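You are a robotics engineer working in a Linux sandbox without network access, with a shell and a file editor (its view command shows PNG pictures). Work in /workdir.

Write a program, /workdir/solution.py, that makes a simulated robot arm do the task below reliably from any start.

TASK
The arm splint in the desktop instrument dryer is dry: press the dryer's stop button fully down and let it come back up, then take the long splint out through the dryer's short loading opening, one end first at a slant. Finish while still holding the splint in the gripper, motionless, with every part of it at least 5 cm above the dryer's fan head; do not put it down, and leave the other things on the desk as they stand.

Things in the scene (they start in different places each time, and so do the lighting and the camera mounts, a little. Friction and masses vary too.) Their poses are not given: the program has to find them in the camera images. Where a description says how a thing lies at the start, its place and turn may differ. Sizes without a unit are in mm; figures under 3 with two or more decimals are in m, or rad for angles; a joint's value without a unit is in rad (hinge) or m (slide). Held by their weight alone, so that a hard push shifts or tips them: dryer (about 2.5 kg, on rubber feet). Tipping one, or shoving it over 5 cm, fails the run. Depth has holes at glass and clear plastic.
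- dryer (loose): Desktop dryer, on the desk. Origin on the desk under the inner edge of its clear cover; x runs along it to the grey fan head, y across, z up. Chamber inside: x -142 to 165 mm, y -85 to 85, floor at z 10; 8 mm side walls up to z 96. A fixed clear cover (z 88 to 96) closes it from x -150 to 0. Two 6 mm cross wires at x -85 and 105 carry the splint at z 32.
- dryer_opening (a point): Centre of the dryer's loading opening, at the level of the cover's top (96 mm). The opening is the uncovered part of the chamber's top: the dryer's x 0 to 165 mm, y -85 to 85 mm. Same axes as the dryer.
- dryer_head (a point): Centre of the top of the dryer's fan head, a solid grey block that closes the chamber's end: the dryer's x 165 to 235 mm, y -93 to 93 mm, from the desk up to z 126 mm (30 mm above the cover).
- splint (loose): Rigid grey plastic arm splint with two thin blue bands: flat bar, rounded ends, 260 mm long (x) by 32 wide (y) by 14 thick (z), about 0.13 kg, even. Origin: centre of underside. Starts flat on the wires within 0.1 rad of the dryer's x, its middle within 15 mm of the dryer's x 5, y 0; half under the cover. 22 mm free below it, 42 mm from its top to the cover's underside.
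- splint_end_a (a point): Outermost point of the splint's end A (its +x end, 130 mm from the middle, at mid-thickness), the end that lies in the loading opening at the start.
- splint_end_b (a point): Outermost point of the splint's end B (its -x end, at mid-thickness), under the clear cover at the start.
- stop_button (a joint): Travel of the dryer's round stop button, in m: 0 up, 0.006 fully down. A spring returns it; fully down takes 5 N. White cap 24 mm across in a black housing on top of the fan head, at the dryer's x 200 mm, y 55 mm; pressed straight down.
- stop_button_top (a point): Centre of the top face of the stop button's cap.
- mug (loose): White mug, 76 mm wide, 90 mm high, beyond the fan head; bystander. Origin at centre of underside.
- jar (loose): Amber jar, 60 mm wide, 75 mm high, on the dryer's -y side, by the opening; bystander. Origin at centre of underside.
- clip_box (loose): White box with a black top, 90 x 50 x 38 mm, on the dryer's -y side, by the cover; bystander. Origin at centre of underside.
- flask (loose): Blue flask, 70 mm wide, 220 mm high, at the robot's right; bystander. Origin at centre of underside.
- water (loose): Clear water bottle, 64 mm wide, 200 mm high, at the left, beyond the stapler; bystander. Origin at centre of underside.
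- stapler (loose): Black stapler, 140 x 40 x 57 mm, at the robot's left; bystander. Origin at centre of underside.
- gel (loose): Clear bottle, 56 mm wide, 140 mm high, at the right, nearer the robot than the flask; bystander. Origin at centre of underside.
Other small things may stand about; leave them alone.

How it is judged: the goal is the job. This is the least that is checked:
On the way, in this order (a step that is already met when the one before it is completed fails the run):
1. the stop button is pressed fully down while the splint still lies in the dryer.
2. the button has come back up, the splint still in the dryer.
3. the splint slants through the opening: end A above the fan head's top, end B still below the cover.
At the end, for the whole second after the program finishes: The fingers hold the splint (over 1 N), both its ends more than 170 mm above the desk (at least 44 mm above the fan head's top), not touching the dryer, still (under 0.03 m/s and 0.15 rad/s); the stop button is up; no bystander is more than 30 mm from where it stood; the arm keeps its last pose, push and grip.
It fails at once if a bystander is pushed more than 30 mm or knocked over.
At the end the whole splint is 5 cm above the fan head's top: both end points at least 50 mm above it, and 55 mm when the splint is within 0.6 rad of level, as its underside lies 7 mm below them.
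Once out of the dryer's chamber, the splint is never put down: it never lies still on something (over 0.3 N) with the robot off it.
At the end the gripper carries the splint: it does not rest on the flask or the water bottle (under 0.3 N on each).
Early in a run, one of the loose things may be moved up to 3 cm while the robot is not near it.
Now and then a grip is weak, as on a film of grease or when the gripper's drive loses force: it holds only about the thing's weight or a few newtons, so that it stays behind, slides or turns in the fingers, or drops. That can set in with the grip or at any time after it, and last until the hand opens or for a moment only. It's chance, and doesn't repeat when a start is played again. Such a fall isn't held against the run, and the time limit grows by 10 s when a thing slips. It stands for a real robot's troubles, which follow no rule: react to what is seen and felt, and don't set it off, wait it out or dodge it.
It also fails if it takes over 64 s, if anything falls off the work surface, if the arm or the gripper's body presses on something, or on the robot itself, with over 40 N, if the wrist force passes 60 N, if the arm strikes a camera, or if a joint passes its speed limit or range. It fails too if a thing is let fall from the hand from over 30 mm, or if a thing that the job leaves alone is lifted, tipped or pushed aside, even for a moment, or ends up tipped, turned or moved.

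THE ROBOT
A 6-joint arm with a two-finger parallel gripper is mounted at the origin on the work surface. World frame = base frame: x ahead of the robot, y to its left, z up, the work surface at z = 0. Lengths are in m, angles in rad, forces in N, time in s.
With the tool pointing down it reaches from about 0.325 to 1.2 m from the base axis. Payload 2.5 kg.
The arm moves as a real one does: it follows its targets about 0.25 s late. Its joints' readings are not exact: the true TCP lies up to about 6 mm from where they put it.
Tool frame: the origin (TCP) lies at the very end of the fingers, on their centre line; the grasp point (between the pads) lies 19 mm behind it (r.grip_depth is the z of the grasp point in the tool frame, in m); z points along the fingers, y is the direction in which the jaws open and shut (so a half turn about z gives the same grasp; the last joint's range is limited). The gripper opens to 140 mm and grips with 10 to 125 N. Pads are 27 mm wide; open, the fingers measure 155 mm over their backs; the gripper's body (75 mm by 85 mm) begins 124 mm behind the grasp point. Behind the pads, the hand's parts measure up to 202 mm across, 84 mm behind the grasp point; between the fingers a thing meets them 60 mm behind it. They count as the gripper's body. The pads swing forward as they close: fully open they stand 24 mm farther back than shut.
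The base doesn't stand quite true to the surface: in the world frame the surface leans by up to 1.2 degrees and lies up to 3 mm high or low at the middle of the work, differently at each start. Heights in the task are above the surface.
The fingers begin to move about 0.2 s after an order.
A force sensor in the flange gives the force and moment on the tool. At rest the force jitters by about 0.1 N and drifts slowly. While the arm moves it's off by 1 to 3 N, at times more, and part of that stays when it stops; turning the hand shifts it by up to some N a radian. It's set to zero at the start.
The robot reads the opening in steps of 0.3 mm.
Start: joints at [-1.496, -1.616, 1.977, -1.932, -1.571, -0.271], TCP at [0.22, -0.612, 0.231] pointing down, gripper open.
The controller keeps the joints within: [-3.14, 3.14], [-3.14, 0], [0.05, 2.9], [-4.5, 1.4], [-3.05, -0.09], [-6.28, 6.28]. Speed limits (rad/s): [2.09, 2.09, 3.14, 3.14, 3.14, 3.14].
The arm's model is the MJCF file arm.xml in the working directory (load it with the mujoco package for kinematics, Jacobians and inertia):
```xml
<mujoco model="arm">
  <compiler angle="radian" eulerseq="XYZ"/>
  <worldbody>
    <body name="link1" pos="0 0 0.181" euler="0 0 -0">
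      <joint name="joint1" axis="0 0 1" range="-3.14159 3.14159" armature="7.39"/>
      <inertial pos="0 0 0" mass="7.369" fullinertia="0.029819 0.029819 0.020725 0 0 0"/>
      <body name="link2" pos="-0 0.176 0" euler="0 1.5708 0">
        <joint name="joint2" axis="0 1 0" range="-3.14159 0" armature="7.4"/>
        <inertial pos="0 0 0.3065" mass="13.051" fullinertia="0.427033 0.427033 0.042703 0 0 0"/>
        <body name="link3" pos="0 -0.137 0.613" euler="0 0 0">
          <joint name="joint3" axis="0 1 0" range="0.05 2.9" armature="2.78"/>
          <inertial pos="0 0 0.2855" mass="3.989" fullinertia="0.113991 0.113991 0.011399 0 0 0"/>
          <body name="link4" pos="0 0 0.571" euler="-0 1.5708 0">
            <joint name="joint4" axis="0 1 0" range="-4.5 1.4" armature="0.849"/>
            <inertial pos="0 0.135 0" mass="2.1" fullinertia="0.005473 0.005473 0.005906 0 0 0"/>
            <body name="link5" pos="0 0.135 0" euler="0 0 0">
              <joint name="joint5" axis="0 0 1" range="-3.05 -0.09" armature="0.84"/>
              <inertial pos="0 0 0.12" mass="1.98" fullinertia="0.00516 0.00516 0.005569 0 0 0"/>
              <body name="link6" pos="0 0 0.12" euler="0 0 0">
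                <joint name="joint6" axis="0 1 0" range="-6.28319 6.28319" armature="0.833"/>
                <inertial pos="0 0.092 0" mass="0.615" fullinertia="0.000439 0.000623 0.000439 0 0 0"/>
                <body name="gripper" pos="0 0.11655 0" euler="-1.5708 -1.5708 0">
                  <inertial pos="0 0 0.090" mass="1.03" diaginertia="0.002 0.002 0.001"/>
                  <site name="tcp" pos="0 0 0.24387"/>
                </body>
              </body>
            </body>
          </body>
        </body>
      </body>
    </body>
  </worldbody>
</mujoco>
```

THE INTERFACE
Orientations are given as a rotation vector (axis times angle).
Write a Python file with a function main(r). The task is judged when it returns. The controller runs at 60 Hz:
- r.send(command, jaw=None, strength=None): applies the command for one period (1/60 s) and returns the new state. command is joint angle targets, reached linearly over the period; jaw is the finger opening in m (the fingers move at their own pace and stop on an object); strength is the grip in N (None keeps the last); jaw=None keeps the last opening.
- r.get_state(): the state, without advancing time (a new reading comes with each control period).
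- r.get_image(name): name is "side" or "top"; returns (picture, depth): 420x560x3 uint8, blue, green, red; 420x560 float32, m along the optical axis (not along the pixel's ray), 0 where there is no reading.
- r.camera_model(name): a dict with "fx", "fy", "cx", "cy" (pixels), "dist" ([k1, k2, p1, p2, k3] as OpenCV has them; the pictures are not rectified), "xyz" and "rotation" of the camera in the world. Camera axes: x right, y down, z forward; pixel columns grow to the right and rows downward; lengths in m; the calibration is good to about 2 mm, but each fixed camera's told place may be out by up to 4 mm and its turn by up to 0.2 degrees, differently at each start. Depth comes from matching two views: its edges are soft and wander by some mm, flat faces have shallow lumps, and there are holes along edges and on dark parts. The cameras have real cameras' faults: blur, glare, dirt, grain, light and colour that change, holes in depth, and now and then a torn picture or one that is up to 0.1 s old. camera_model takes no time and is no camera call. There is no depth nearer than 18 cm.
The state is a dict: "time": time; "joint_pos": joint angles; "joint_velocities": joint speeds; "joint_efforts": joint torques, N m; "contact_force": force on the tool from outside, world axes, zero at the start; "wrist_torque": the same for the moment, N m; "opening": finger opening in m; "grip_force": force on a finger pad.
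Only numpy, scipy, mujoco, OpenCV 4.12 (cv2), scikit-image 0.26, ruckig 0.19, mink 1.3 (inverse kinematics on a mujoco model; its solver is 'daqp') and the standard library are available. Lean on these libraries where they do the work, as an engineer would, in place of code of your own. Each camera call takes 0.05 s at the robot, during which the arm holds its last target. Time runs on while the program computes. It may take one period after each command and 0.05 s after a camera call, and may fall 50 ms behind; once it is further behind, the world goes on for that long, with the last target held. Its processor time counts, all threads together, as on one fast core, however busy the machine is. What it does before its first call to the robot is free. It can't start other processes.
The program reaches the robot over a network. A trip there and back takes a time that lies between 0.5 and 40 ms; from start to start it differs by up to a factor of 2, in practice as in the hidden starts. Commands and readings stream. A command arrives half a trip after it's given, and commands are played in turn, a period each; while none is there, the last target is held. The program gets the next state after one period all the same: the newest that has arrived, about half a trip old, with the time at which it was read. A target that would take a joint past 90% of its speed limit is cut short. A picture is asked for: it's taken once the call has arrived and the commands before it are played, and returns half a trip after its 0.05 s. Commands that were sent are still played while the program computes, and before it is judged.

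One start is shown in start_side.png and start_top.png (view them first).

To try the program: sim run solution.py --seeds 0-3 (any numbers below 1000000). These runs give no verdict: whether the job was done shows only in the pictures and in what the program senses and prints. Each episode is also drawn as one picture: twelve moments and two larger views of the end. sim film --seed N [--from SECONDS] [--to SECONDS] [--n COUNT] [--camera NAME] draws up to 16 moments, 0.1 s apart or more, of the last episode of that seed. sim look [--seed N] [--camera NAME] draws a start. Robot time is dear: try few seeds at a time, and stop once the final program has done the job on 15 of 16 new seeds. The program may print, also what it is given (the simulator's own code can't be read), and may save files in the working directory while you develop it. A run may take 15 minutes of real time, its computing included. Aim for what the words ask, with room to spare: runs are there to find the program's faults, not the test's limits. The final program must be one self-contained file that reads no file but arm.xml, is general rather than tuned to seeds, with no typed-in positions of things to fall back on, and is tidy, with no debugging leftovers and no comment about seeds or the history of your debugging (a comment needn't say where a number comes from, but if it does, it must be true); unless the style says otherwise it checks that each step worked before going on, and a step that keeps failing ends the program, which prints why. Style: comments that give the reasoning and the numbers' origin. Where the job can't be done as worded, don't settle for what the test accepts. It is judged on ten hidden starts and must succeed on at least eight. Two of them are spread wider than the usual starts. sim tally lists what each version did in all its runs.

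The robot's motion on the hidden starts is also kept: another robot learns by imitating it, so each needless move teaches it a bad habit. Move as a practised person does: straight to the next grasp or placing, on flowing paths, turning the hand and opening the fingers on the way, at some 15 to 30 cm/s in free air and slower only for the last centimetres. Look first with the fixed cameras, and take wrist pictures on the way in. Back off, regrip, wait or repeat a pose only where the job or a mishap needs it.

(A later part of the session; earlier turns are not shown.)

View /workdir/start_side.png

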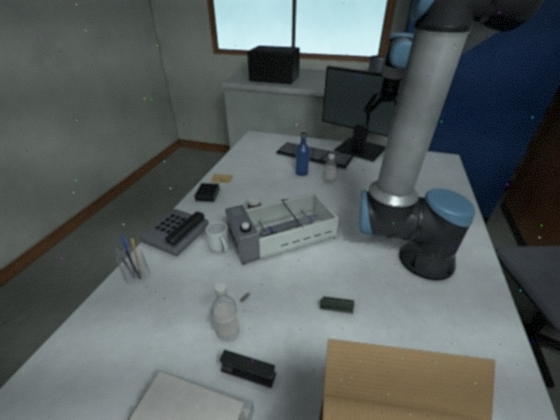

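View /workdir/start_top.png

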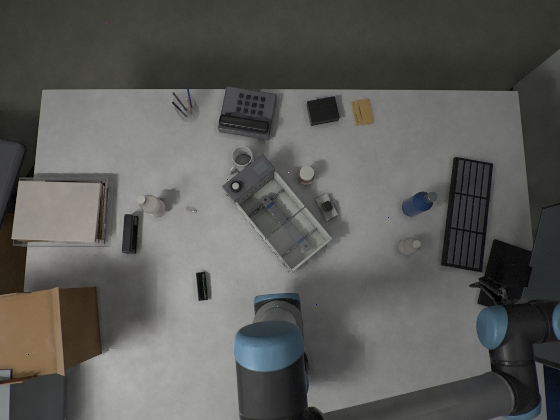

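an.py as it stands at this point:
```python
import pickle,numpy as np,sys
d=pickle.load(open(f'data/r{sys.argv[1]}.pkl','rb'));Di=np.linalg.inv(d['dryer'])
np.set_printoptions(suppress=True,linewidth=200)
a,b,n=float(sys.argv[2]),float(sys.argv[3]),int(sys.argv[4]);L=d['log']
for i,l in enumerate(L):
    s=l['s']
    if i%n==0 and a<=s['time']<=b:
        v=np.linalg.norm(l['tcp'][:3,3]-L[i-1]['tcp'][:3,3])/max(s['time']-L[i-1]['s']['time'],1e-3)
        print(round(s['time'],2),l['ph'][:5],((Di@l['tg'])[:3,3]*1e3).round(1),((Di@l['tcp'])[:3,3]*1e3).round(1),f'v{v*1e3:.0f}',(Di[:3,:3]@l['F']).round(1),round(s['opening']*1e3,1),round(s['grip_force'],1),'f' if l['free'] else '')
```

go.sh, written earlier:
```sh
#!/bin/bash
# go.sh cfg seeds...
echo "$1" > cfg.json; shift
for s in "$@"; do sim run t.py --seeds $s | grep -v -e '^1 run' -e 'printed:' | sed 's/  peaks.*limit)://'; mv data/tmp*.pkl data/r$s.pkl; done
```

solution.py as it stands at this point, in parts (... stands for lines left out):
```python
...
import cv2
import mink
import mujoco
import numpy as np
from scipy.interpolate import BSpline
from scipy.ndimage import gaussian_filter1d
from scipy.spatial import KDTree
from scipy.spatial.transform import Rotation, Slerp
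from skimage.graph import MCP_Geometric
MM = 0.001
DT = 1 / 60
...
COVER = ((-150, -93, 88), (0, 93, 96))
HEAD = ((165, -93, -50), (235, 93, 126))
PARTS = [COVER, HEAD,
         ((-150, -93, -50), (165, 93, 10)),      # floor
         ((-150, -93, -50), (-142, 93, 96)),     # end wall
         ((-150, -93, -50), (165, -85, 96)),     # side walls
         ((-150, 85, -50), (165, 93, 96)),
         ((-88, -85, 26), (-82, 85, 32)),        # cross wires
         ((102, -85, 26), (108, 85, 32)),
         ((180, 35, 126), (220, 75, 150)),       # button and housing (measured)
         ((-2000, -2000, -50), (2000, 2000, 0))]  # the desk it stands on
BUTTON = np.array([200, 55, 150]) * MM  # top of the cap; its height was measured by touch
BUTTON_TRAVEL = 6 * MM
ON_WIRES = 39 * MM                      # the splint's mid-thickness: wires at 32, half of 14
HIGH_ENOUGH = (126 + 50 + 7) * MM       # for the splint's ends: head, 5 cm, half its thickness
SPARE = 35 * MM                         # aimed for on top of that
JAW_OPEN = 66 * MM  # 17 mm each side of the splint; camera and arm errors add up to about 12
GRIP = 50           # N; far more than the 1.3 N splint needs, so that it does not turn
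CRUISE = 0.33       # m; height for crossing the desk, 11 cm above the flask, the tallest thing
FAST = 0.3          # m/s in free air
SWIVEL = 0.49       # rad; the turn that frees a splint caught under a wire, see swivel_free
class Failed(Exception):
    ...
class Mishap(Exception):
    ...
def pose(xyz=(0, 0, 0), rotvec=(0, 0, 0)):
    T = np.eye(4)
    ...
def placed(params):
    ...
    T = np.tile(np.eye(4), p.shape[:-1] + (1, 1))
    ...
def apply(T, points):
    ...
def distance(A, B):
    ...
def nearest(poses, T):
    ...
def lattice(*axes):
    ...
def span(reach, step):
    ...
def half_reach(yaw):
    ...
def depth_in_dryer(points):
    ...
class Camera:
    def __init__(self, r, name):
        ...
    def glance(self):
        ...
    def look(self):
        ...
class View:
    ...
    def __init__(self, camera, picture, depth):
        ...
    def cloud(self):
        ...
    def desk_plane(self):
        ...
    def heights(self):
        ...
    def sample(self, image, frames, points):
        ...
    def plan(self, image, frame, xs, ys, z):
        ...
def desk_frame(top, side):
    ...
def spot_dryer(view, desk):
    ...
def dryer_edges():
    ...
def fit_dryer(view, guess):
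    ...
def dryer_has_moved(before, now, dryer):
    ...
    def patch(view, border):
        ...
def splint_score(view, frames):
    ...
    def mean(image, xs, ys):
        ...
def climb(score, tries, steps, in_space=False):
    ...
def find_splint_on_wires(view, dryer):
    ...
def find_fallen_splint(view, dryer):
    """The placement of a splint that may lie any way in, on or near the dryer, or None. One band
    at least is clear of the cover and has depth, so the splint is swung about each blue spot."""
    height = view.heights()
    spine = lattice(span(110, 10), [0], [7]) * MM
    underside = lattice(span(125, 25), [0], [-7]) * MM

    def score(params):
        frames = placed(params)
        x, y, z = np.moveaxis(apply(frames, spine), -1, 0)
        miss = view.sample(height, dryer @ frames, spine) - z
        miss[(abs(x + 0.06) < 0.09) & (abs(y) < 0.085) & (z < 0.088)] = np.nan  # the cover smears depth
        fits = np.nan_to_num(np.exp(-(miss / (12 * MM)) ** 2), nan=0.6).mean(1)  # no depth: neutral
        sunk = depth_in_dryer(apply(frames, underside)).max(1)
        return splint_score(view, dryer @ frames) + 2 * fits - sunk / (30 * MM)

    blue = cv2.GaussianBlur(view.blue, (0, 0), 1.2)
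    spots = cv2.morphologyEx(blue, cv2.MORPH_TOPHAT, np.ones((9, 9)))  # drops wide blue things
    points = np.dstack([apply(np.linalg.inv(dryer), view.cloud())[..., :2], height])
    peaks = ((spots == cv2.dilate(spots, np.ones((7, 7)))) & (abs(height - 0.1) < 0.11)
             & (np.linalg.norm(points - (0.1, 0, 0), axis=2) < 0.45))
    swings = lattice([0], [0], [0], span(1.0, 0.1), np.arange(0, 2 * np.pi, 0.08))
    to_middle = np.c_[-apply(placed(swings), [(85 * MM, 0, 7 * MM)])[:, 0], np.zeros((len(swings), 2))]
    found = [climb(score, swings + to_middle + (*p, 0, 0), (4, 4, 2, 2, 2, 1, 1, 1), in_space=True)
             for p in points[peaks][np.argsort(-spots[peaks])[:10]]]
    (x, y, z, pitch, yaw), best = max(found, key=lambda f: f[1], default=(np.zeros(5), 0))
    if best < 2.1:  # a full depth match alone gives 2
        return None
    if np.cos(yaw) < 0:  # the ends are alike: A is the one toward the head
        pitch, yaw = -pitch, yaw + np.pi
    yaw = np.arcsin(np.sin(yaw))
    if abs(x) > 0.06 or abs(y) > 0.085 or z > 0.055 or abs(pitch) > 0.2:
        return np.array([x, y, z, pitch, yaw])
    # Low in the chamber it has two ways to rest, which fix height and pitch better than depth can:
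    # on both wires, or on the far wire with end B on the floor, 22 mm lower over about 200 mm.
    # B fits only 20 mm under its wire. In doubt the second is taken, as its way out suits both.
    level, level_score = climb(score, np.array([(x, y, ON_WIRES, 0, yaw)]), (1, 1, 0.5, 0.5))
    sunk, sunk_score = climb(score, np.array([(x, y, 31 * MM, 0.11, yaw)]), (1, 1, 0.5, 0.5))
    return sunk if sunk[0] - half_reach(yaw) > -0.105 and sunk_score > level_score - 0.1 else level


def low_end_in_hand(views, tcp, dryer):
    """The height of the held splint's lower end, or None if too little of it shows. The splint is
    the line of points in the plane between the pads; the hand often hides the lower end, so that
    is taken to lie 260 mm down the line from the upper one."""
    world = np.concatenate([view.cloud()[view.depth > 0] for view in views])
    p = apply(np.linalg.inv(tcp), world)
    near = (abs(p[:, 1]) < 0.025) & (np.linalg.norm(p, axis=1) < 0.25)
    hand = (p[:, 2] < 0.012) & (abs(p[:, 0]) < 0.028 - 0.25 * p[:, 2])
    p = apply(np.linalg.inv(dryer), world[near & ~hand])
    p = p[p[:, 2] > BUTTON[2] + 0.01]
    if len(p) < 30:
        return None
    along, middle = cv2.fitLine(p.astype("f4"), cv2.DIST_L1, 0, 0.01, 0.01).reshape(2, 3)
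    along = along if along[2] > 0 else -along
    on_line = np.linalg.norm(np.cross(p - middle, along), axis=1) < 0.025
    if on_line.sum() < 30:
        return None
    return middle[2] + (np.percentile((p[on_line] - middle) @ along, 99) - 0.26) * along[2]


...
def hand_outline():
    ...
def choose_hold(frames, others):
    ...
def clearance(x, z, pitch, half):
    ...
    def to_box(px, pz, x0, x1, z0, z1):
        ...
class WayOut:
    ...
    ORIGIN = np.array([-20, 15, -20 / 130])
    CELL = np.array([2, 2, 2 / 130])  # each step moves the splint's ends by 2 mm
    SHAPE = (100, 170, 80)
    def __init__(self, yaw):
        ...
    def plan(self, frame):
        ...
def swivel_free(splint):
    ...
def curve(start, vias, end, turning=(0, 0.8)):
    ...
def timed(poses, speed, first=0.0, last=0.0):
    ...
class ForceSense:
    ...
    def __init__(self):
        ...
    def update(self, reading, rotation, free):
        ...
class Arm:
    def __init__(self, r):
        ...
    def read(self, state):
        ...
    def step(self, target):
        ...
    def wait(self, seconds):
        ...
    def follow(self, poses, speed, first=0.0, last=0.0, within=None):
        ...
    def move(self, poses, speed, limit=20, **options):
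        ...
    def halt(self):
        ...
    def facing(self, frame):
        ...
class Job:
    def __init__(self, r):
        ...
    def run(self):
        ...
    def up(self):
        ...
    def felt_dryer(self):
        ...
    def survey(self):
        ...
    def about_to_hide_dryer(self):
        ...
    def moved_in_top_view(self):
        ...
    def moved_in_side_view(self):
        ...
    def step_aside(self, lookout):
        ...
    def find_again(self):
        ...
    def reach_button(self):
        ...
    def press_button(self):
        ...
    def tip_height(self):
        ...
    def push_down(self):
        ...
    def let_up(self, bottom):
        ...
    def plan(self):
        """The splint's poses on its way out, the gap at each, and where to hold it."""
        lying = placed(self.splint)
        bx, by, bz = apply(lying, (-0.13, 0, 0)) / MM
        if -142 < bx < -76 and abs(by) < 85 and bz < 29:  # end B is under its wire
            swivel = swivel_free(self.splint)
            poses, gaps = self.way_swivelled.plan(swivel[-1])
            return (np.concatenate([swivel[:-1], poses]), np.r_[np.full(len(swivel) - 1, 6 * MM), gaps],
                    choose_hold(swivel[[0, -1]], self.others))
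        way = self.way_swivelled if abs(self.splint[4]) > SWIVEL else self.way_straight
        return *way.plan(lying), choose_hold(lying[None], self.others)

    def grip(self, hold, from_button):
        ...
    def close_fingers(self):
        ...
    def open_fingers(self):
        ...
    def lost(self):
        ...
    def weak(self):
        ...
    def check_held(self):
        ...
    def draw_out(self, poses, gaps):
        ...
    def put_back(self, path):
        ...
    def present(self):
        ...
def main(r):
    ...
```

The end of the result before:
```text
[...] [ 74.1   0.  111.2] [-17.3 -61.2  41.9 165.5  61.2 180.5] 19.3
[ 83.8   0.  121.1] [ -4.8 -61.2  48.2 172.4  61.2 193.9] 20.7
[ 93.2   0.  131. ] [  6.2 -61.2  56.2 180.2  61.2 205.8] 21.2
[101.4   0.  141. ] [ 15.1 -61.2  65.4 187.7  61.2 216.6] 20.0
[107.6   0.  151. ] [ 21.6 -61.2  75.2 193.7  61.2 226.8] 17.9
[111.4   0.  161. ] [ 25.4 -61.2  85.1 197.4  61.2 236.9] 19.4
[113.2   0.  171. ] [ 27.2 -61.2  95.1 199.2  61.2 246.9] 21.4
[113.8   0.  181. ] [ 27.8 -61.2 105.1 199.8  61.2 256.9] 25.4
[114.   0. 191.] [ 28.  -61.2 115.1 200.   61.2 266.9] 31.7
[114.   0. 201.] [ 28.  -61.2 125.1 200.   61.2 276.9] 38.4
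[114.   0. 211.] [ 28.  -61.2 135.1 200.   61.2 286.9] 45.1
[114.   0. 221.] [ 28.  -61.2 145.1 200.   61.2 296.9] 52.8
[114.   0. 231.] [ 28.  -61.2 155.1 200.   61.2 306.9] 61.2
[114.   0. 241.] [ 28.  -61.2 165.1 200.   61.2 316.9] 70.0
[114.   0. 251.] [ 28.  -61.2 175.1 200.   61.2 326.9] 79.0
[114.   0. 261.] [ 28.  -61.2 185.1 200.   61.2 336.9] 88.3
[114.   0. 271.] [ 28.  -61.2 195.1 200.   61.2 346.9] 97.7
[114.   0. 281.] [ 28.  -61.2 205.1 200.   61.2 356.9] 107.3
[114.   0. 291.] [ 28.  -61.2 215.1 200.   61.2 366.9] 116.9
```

```bash
cd /workdir; python - <<'E'
s=open('solution.py').read()
def rep(a,b):
    global s
    assert s.count(a)==1,(s.count(a),a)
    s=s.replace(a,b)
def between(a,b,new):
    global s
    i=s.index(a);j=s.index(b,i);s=s[:i]+new+s[j:]
between("    # B fits only 20 mm","\n\n\ndef low_end",'''    # B fits only 18 mm under its wire. Where both can be, the pictures hardly tell them apart, and
    # the second is taken, as its way out suits both.
    z, pitch = (31 * MM, 0.11) if x - half_reach(yaw) > -0.103 else (ON_WIRES, 0)
    return climb(score, np.array([(x, y, z, pitch, yaw)]), (1, 1, 0.5, 0.5))[0]''')
rep("if best < 2.1:  # a full depth match alone gives 2","if best < 2.3:  # true fits were seen to score 2.4 to 3.3, false ones less than this")
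rep('''        bx, by, bz = apply(lying, (-0.13, 0, 0)) / MM
        if -142 < bx < -76 and abs(by) < 85 and bz < 29:  # end B is under its wire
''','''        (bx, by, bz), (_, _, az) = apply(lying, [(-0.13, 0, 0), (0.13, 0, 0)]) / MM
        if -142 < bx < 0 and abs(by) < 85 and bz < 29 and az < 120:  # shut in between wire and head
''')
rep('''        way = self.way_swivelled if abs(self.splint[4]) > SWIVEL else self.way_straight
        return *way.plan(lying)''','''        return *self.way_straight.plan(lying)''')
open('solution.py','w').write(s)
E
./go.sh '{"drop":76}' 13;  ./go.sh '{"drop":66}' 16; ./go.sh '{"drop":170}' 17; ./go.sh '{"drop":280}' 18
```

```text
seed 13: ran (30.51 s, 0.56 s of it while the program computed)
 {'wrist_N': 9.85, 'joint_speed': 0.37}
    10.0 s: the grip went weak
    18.5 s: the splint slipped out of the fingers
    Done: the dryer is stopped and the splint is held clear above it.
    d0.68 | s1.69 | survey@0.0 D[534.2  39.4] 41 S[-1.5  9.5 39.   0.  -4.9] | s1.56 | reach_button@0.0 F1.7 | trav4.7 | press_button@4.7 F10.3 dz2.0 | grip@6.9 F7.1 hold[ 14.5   0.  -12.9] lean23 | put_back@9.6 F0.9 | draw_out@9.4 F7.5 mid0.7 g0.0 | d0.65 | find_again@10.0 F2.2 D[534.4  39.2] 41 S[-2.1 11.  39.   0.  -5.6] | grip@12.9 F8.4 hold[ 14.5   0.  -12.9] lean23 | draw_out@16.8 F8.2 mid2.3 g0.0 | d0.62 | find_again@18.5 F3.8 D[534.2  39. ] 41 S[34.6  9.9 31.   6.3 -5.6] | grip@21.1 F8.2 hold[  7.2  -0.  -13.7] lean11 | draw_out@24.9 F8.6 mid3.5 g48.8 | low215 | present@28.9 F2.0
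seed 13 drawn, picture: /workdir/pics/film_35_13.png
seed 16: ran (29.3 s, 0.55 s of it while the program computed)
 {'wrist_N': 10.52, 'joint_speed': 0.34}
    9.3 s: the grip went weak
    17.4 s: the splint slipped out of the fingers
    Done: the dryer is stopped and the splint is held clear above it.
    d0.63 | s1.70 | survey@0.0 D[ 540.3 -212.9] 45 S[  6.  -10.5  39.    0.    3.4] | s1.67 | reach_button@0.0 F1.7 | trav4.5 | press_button@4.0 F10.9 dz3.8 | grip@6.1 F7.4 hold[  4.5   0.  -12.9] lean23 | put_back@8.8 F1.3 | draw_out@8.6 F7.5 mid1.0 g0.0 | d0.58 | find_again@9.3 F3.1 D[ 540.3 -212.9] 45 S[ 5.2 -9.7 39.   0.   3.4] | grip@12.1 F8.3 hold[  4.5   0.  -12.9] lean23 | draw_out@15.9 F7.9 mid2.0 g0.0 | d0.57 | find_again@17.4 F3.0 D[ 540.5 -212.8] 45 S[ 32.9 -10.6  31.    6.3   5.2] | grip@19.9 F7.8 hold[  7.2   0.  -13.7] lean11 | draw_out@23.6 F6.3 mid3.8 g18.9 | low223 | present@27.7 F2.5
seed 16 drawn, picture: /workdir/pics/film_36_16.png
seed 17: ran (23.95 s, 0.28 s of it while the program computed)
 {'wrist_N': 15.04, 'joint_speed': 0.36}
    11.9 s: the splint slipped out of the fingers
    22.1 s: the splint's lower end is at 244 mm
    Done: the dryer is stopped and the splint is held clear above it.
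    d0.71 | s1.83 | survey@0.0 D[ 456.3 -103.7] 53 S[-2.   8.  39.   0.  -1.7] | s1.80 | reach_button@0.0 F2.1 | trav5.1 | press_button@4.2 F15.3 dz1.0 | grip@6.3 F7.6 hold[  9.5   0.  -12.9] lean23 | draw_out@8.8 F8.1 mid3.1 g0.0 | d0.68 | find_again@11.9 F2.9 D[ 456.2 -103.9] 53 S[32.4 -5.3 31.   6.3  9.2] | grip@14.2 F6.7 hold[  0.9   0.  -13.4] lean17 | draw_out@18.0 F7.4 mid6.8 g48.7 | low244 | low234 | present@21.9 F2.5
seed 17 drawn, picture: /workdir/pics/film_37_17.png
seed 18: ran (13.73 s)
 {'wrist_N': 13.55, 'joint_speed': 0.28}
    Done: the dryer is stopped and the splint is held clear above it.
    d0.63 | s1.70 | survey@0.0 D[494.6 -42.1] 32 S[12.5  1.  39.   0.   0.3] | s1.73 | reach_button@0.0 F1.6 | trav5.1 | press_button@4.3 F13.9 dz2.0 | grip@6.4 F9.1 hold[ -5.5  -0.  -12.9] lean23 | draw_out@8.9 F8.8 mid3.6 g0.0 | low207 | present@12.2 F0.7
seed 18 drawn, picture: /workdir/pics/film_38_18.png
```

```bash
cd /workdir; python an.py 13 9.2 10.1 2; echo; python an.py 16 8.4 9.3 3;echo; python an.py 16 23.4 28.5 8; echo; python an.py 18 12 13 2; echo;  python an.py 17 18 21 8
```

View /workdir/pics/film_37_17.png

```text
9.22 grip [13.2  8.5 28.1] [13.3  8.5 28.4] v1 [0.2 0.3 0.1] 39.5 0.0 
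9.25 grip [13.2  8.5 28.1] [13.3  8.5 28.3] v2 [-0.2 -1.7  4.2] 31.3 11.0 
9.28 grip [13.2  8.5 28.1] [13.4  8.4 28.5] v9 [-0.5  0.5  6.8] 30.0 49.2 
9.32 grip [13.2  8.5 28.1] [13.4  8.3 28.5] v0 [-0.4  1.2  6.6] 30.0 49.2 
9.35 grip [13.2  8.5 28.1] [13.4  8.3 28.5] v1 [-0.3  1.4  6.9] 30.0 49.2 
9.38 draw_ [13.2  8.5 28.4] [13.4  8.3 28.5] v1 [-0.3  1.6  7. ] 30.0 49.3 
9.42 draw_ [13.2  8.5 29. ] [13.4  8.3 28.5] v1 [-0.4  1.7  7.3] 30.0 49.3 
9.45 draw_ [13.2  8.5 29.6] [13.4  8.3 28.5] v1 [-0.1  1.1  5.8] 30.0 49.4 
9.48 draw_ [13.1  8.5 30.7] [13.4  8.3 28.5] v2 [0.1 0.7 4.2] 30.0 49.2 
9.52 draw_ [13.1  8.5 31.9] [13.4  8.4 28.6] v4 [0.1 0.  0.3] 31.3 21.4 
9.55 draw_ [13.2  8.4 28.4] [13.2  8.5 28.7] v8 [-0.  -0.1 -0.7] 31.6 7.6 
9.58 put_b [13.2  8.5 28.1] [13.2  8.6 29. ] v11 [-0.2 -0.  -0.6] 31.6 6.0 
9.62 put_b [13.2  8.5 28.1] [13.2  8.5 29.3] v9 [0.  0.1 0. ] 31.9 5.5 
9.65 put_b [13.2  8.5 28.1] [13.3  8.5 29.4] v1 [0.1 0.2 0. ] 31.9 5.3 
9.68 put_b [13.2  8.5 28.1] [13.3  8.5 29.3] v3 [0.2 0.2 0.6] 31.9 5.3 
9.72 put_b [13.2  8.5 28.1] [13.3  8.5 29.2] v4 [0.3 0.1 0.7] 31.9 5.3 
9.75 put_b [13.2  8.5 28.1] [13.3  8.5 29. ] v6 [0.3 0.2 0.8] 31.9 5.3 
9.78 put_b [13.2  8.5 28.1] [13.3  8.5 28.9] v5 [0.2 0.2 0.8] 31.9 5.3 
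9.82 put_b [13.2  8.5 28.1] [13.2  8.5 28.7] v5 [-0.1  0.   0.5] 37.6 0.0 
9.85 put_b [13.2  8.5 28.1] [13.2  8.5 28.6] v4 [ 0.1 -0.   0.4] 45.8 0.0 
9.88 put_b [13.2  8.5 28.1] [13.2  8.5 28.5] v3 [0.2 0.  0.4] 54.0 0.0 
9.92 put_b [13.2  8.5 28.1] [13.2  8.5 28.4] v2 [ 0.3 -0.   0.5] 62.6 0.0 
9.95 put_b [13.2  8.5 28.1] [13.2  8.5 28.4] v2 [0.3 0.  0.4] 65.7 0.0 
9.98 put_b [13.2  8.5 28.1] [13.2  8.5 28.3] v1 [0.2 0.  0.3] 66.0 0.0 
10.02 put_b [13.2  8.5 28.1] [13.2  8.5 28.3] v1 [ 0.2 -0.   0.3] 66.0 0.0 
10.05 find_ [13.4  8.5 28.5] [13.2  8.5 28.2] v1 [ 0.2 -0.1  0.2] 66.0 0.0 
10.08 find_ [13.7  8.5 29.3] [13.2  8.5 28.2] v1 [ 0.1 -0.   0.2] 66.0 0.0 

8.42 grip [ 10.3 -10.2  29.9] [ 10.4 -10.2  30.2] v3 [0.2 0.5 0.2] 51.8 0.0 
8.47 grip [ 10.3 -10.2  29.9] [ 10.4 -10.2  30.1] v2 [0.3 0.5 0.1] 39.5 0.0 
8.52 grip [ 10.3 -10.2  29.9] [ 10.3 -10.3  30.1] v8 [-0.3  1.1  7.4] 30.0 49.1 
8.57 grip [ 10.3 -10.2  29.9] [ 10.4 -10.5  30.2] v0 [0.2 2.  6.2] 30.0 49.1 
8.62 grip [ 10.3 -10.2  29.9] [ 10.4 -10.5  30.2] v0 [0.4 2.4 6.7] 30.0 49.2 
8.67 draw_ [ 10.3 -10.2  30.7] [ 10.4 -10.5  30.2] v0 [0.6 2.7 7. ] 30.0 49.2 
8.72 draw_ [ 10.3 -10.2  31.9] [ 10.4 -10.5  30.2] v1 [0.6 1.3 4.7] 30.0 49.3 
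8.77 draw_ [ 10.3 -10.2  33.7] [ 10.3 -10.4  30.3] v5 [ 0.5  0.4 -0.1] 31.3 21.4 
8.82 put_b [ 10.4 -10.2  29.9] [ 10.3 -10.2  30.5] v9 [ 0.5  0.3 -0.8] 31.6 7.2 
8.87 put_b [ 10.3 -10.2  29.9] [ 10.3 -10.2  31. ] v9 [ 0.4  0.3 -0.3] 31.6 6.2 
8.92 put_b [ 10.3 -10.2  29.9] [ 10.4 -10.2  31.1] v1 [0.4 0.5 0.3] 31.6 5.9 
8.97 put_b [ 10.3 -10.2  29.9] [ 10.3 -10.2  30.9] v5 [0.7 0.6 0.7] 31.6 6.0 
9.02 put_b [ 10.3 -10.2  29.9] [ 10.3 -10.2  30.6] v5 [0.8 0.6 0.8] 31.6 6.0 
9.07 put_b [ 10.3 -10.2  29.9] [ 10.3 -10.2  30.4] v4 [0.8 0.5 0.2] 37.6 0.0 
9.12 put_b [ 10.3 -10.2  29.9] [ 10.3 -10.2  30.3] v3 [0.7 0.4 0.1] 49.9 0.0 
9.17 put_b [ 10.3 -10.2  29.9] [ 10.3 -10.2  30.1] v2 [0.5 0.5 0.3] 62.6 0.0 
9.22 put_b [ 10.3 -10.2  29.9] [ 10.3 -10.2  30. ] v2 [0.5 0.4 0.1] 66.0 0.0 
9.27 put_b [ 10.3 -10.2  29.9] [ 10.3 -10.2  30. ] v2 [0.5 0.4 0.3] 66.0 0.0 

23.51 grip [41.5 -9.8 21.9] [41.5 -9.8 22.1] v2 [ 1.1 -5.5  5. ] 31.6 19.5 
23.64 draw_ [41.5 -9.7 21.9] [ 41.6 -10.2  22.3] v1 [0.3 0.  6. ] 30.3 48.9 
23.77 draw_ [41.6 -8.5 22.4] [ 41.6 -10.   22.3] v2 [ 0.3 -0.8  3.9] 30.3 49.7 
23.91 draw_ [41.9 -6.9 23. ] [41.6 -9.2 22.2] v8 [ 0.9 -0.9 -0.4] 31.3 23.5 
24.04 draw_ [42.5 -5.4 23. ] [41.7 -7.8 22.5] v10 [-0.1 -0.8 -1.6] 31.3 23.3 
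24.18 draw_ [43.2 -3.8 23.1] [42.1 -6.4 22.7] v11 [-0.1 -0.6 -0.9] 31.3 23.3 
24.31 draw_ [44.2 -2.3 23.2] [42.7 -4.9 22.9] v13 [ 0.5 -0.8 -1.2] 31.3 23.2 
24.44 draw_ [45.4 -0.8 23.3] [43.5 -3.4 23. ] v13 [ 0.3 -0.3 -1.6] 31.3 23.2 
24.57 draw_ [46.8  0.8 23.5] [44.6 -1.8 23.1] v13 [-0.  -0.3 -2.3] 31.3 23.2 
24.71 draw_ [48.4  2.3 23.7] [45.8 -0.3 23.2] v15 [ 0.8 -0.5 -1.3] 31.3 23.0 
24.84 draw_ [49.9  3.5 24.3] [47.2  1.2 23.4] v16 [ 0.1 -0.6 -1.7] 31.3 21.1 
24.98 draw_ [50.1  3.5 29.3] [48.6  2.6 23.9] v15 [ 0.1 -0.6 -2.1] 31.3 19.2 
25.11 draw_ [50.4  3.5 35.1] [49.5  3.3 26.6] v28 [ 0.4 -0.6 -2.1] 31.0 22.0 
25.24 draw_ [50.9  3.5 40.9] [50.1  3.6 31.1] v37 [ 0.2 -0.4 -2. ] 27.2 103.7 
25.38 draw_ [51.5  3.5 47.3] [50.5  3.7 36.3] v41 [-0.4  0.  -2. ] 27.2 103.8 
25.51 draw_ [52.1  3.5 54.5] [51.   3.8 42.1] v46 [ 0.3 -0.7 -2.3] 27.2 103.8 
25.64 draw_ [53.3  3.5 62.7] [51.6  3.9 48.7] v51 [-0.  -0.5 -1.5] 27.2 103.8 
25.77 draw_ [55.7  3.5 71.8] [52.5  4.  56.1] v59 [ 0.7 -0.6 -1.5] 27.2 103.8 
25.91 draw_ [61.4  3.5 80.1] [54.3  4.  64.3] v67 [ 0.5 -0.7 -1.8] 27.2 103.8 
26.04 draw_ [71.6  3.5 90.9] [58.2  4.  72.8] v75 [ 0.1 -0.6 -2. ] 27.2 103.8 
26.18 draw_ [ 84.    3.5 104.2] [65.5  4.1 82.2] v101 [ 0.9 -0.4 -2.3] 27.2 103.8 
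26.31 draw_ [ 99.1   3.5 120. ] [75.8  4.2 93.7] v128 [ 0.5 -1.3 -2. ] 27.2 103.8 
26.44 draw_ [115.2   3.5 138.6] [ 88.7   4.1 107.6] v155 [ 0.4  0.2 -2.3] 27.2 103.8 
26.57 draw_ [125.1   3.5 158.3] [103.2   3.7 124.3] v168 [ 1.4 -0.  -2.6] 27.2 103.8 
26.71 draw_ [127.7   3.5 184.6] [115.4   3.4 143. ] v169 [ 1.9 -0.6 -2.5] 27.2 103.8 
26.84 draw_ [127.8   3.5 213.8] [122.7   3.2 165.5] v188 [ 2.3 -0.9 -1.9] 27.2 103.8 
26.98 draw_ [127.8   3.5 243.1] [125.9   2.9 191.9] v205 [ 0.9 -0.5 -2. ] 27.2 103.8 
27.11 draw_ [127.8   3.5 270.9] [127.1   2.7 220.1] v216 [ 1.5 -0.4 -2. ] 27.2 103.8 
27.24 draw_ [127.8   3.5 287.8] [127.6   2.5 248.1] v199 [ 0.6 -1.1 -1.6] 27.2 103.8 
27.38 draw_ [127.8   3.5 292.6] [127.7   2.7 270.6] v140 [ 0.7 -0.1 -1. ] 27.2 103.8 
27.51 draw_ [127.8   3.5 292.6] [127.8   3.  283.8] v68 [ 1.8 -0.5 -1.3] 27.2 103.8 
27.64 draw_ [127.8   3.5 292.6] [127.8   3.4 289.3] v26 [ 1.5 -0.5 -1.5] 27.2 103.8 
27.88 prese [127.8   3.5 292.6] [127.8   3.6 292. ] v4 [ 1.6 -0.8 -1.6] 27.2 103.8 

12.01 draw_ [128.4   1.  293.7] [128.7   0.5 283.7] v77 [ 0.1  0.3 -1.1] 30.0 48.9 
12.04 draw_ [128.4   1.  293.7] [128.7   0.6 285.9] v61 [ 0.1  0.2 -1.2] 30.0 48.9 
12.07 draw_ [128.4   1.  293.7] [128.6   0.7 287.6] v47 [ 0.2  0.2 -1.3] 30.0 48.9 
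12.11 draw_ [128.4   1.  293.7] [128.6   0.8 288.9] v37 [ 0.3  0.1 -1.4] 30.0 48.9 
12.14 draw_ [128.4   1.  293.7] [128.5   0.8 289.9] v29 [ 0.3  0.  -1.7] 30.0 48.9 
12.18 draw_ [128.4   1.  293.7] [128.5   0.9 290.8] v24 [ 0.2  0.1 -1.9] 30.0 48.9 
12.21 draw_ [128.4   1.  293.7] [128.5   0.9 291.4] v19 [ 0.1 -0.1 -1. ] 36.0 0.0 
12.35 prese [128.4   1.  293.7] [128.5   0.9 293. ] v10 [ 0.1  0.  -0.6] 44.9 0.0 
12.38 prese [128.4   1.  293.7] [128.5   0.9 293.2] v5 [ 0.1  0.1 -0.5] 44.2 0.0 
12.42 prese [128.4   1.  293.7] [128.5   0.9 293.3] v3 [ 0.1  0.3 -0.5] 37.0 0.0 

18.04 draw_ [34.8 -4.9 18.9] [34.8 -5.4 19.2] v1 [0.4 1.2 6.9] 30.3 49.2 
18.18 draw_ [35.3 -4.2 19.5] [34.9 -5.4 19.2] v2 [ 0.1 -0.3  5.1] 30.3 48.9 
18.31 draw_ [36.2 -3.4 19.9] [35.1 -4.8 19.3] v8 [-0.2 -0.5  0.9] 30.3 48.8 
18.44 draw_ [37.3 -2.6 20.1] [35.7 -3.9 19.5] v9 [-0.3 -0.5 -0.9] 30.3 48.8 
18.57 draw_ [38.7 -1.8 20.2] [36.6 -3.1 19.8] v9 [-0.1 -0.4 -0.9] 30.3 48.9 
18.71 draw_ [40.2 -1.  20.4] [37.7 -2.3 19.9] v11 [-0.4 -0.1 -0.3] 30.3 48.9 
18.84 draw_ [42.  -0.3 20.6] [39.1 -1.5 20.1] v14 [-0.4 -0.3 -1.4] 30.3 48.9 
18.98 draw_ [43.9  0.5 20.8] [40.7 -0.8 20.3] v14 [-0.2 -0.6 -1.3] 30.3 48.8 
19.11 draw_ [44.3  0.6 24.7] [42.4  0.  20.6] v14 [-0.4 -0.6 -1.9] 30.3 48.8 
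19.24 draw_ [44.7  0.6 30.4] [43.5  0.6 22.6] v24 [ 0.3 -0.5 -1.7] 30.3 48.8 
19.38 draw_ [45.2  0.6 36.1] [44.2  0.8 26.7] v35 [ 0.2 -0.3 -1.5] 30.3 48.9 
19.51 draw_ [45.8  0.6 42.2] [44.7  0.8 31.7] v41 [ 0.3 -0.6 -1.7] 30.3 48.9 
19.64 draw_ [46.5  0.6 49. ] [45.2  0.9 37.3] v44 [ 0.4 -1.1 -1.5] 30.3 48.9 
19.77 draw_ [47.6  0.6 56.9] [45.8  1.  43.5] v50 [ 0.6 -0.6 -2.3] 30.3 48.9 
19.91 draw_ [49.9  0.6 65.8] [46.7  1.1 50.6] v57 [ 0.4 -0.8 -2.6] 30.3 48.9 
20.04 draw_ [55.2  0.6 74. ] [48.4  1.2 58.5] v64 [ 0.  -0.1 -2.2] 30.3 48.9 
20.18 draw_ [65.   0.6 83.8] [52.   1.3 66.7] v72 [ 0.4 -1.2 -2. ] 30.3 48.9 
20.31 draw_ [77.5  0.6 96.6] [59.   1.4 75.6] v97 [ 1.1 -0.6 -0.9] 30.3 48.9 
20.44 draw_ [ 92.5   0.6 111.7] [69.2  1.5 86.5] v123 [ 0.5 -1.1 -1.6] 30.3 48.9 
20.57 draw_ [108.9   0.6 130. ] [82.1  1.3 99.8] v151 [ 0.3 -0.9 -1.7] 30.3 48.9 
20.71 draw_ [119.8   0.6 149.4] [ 96.8   0.9 116. ] v170 [ 1.2 -0.4 -2. ] 30.3 48.9 
20.84 draw_ [123.2   0.6 174.7] [109.7   0.7 134.2] v164 [ 2.1 -0.4 -5.3] 30.3 49.1 
20.98 draw_ [123.3   0.6 204. ] [117.6   0.3 156.3] v186 [ 1.5 -0.6 -2.1] 30.3 49.7
```

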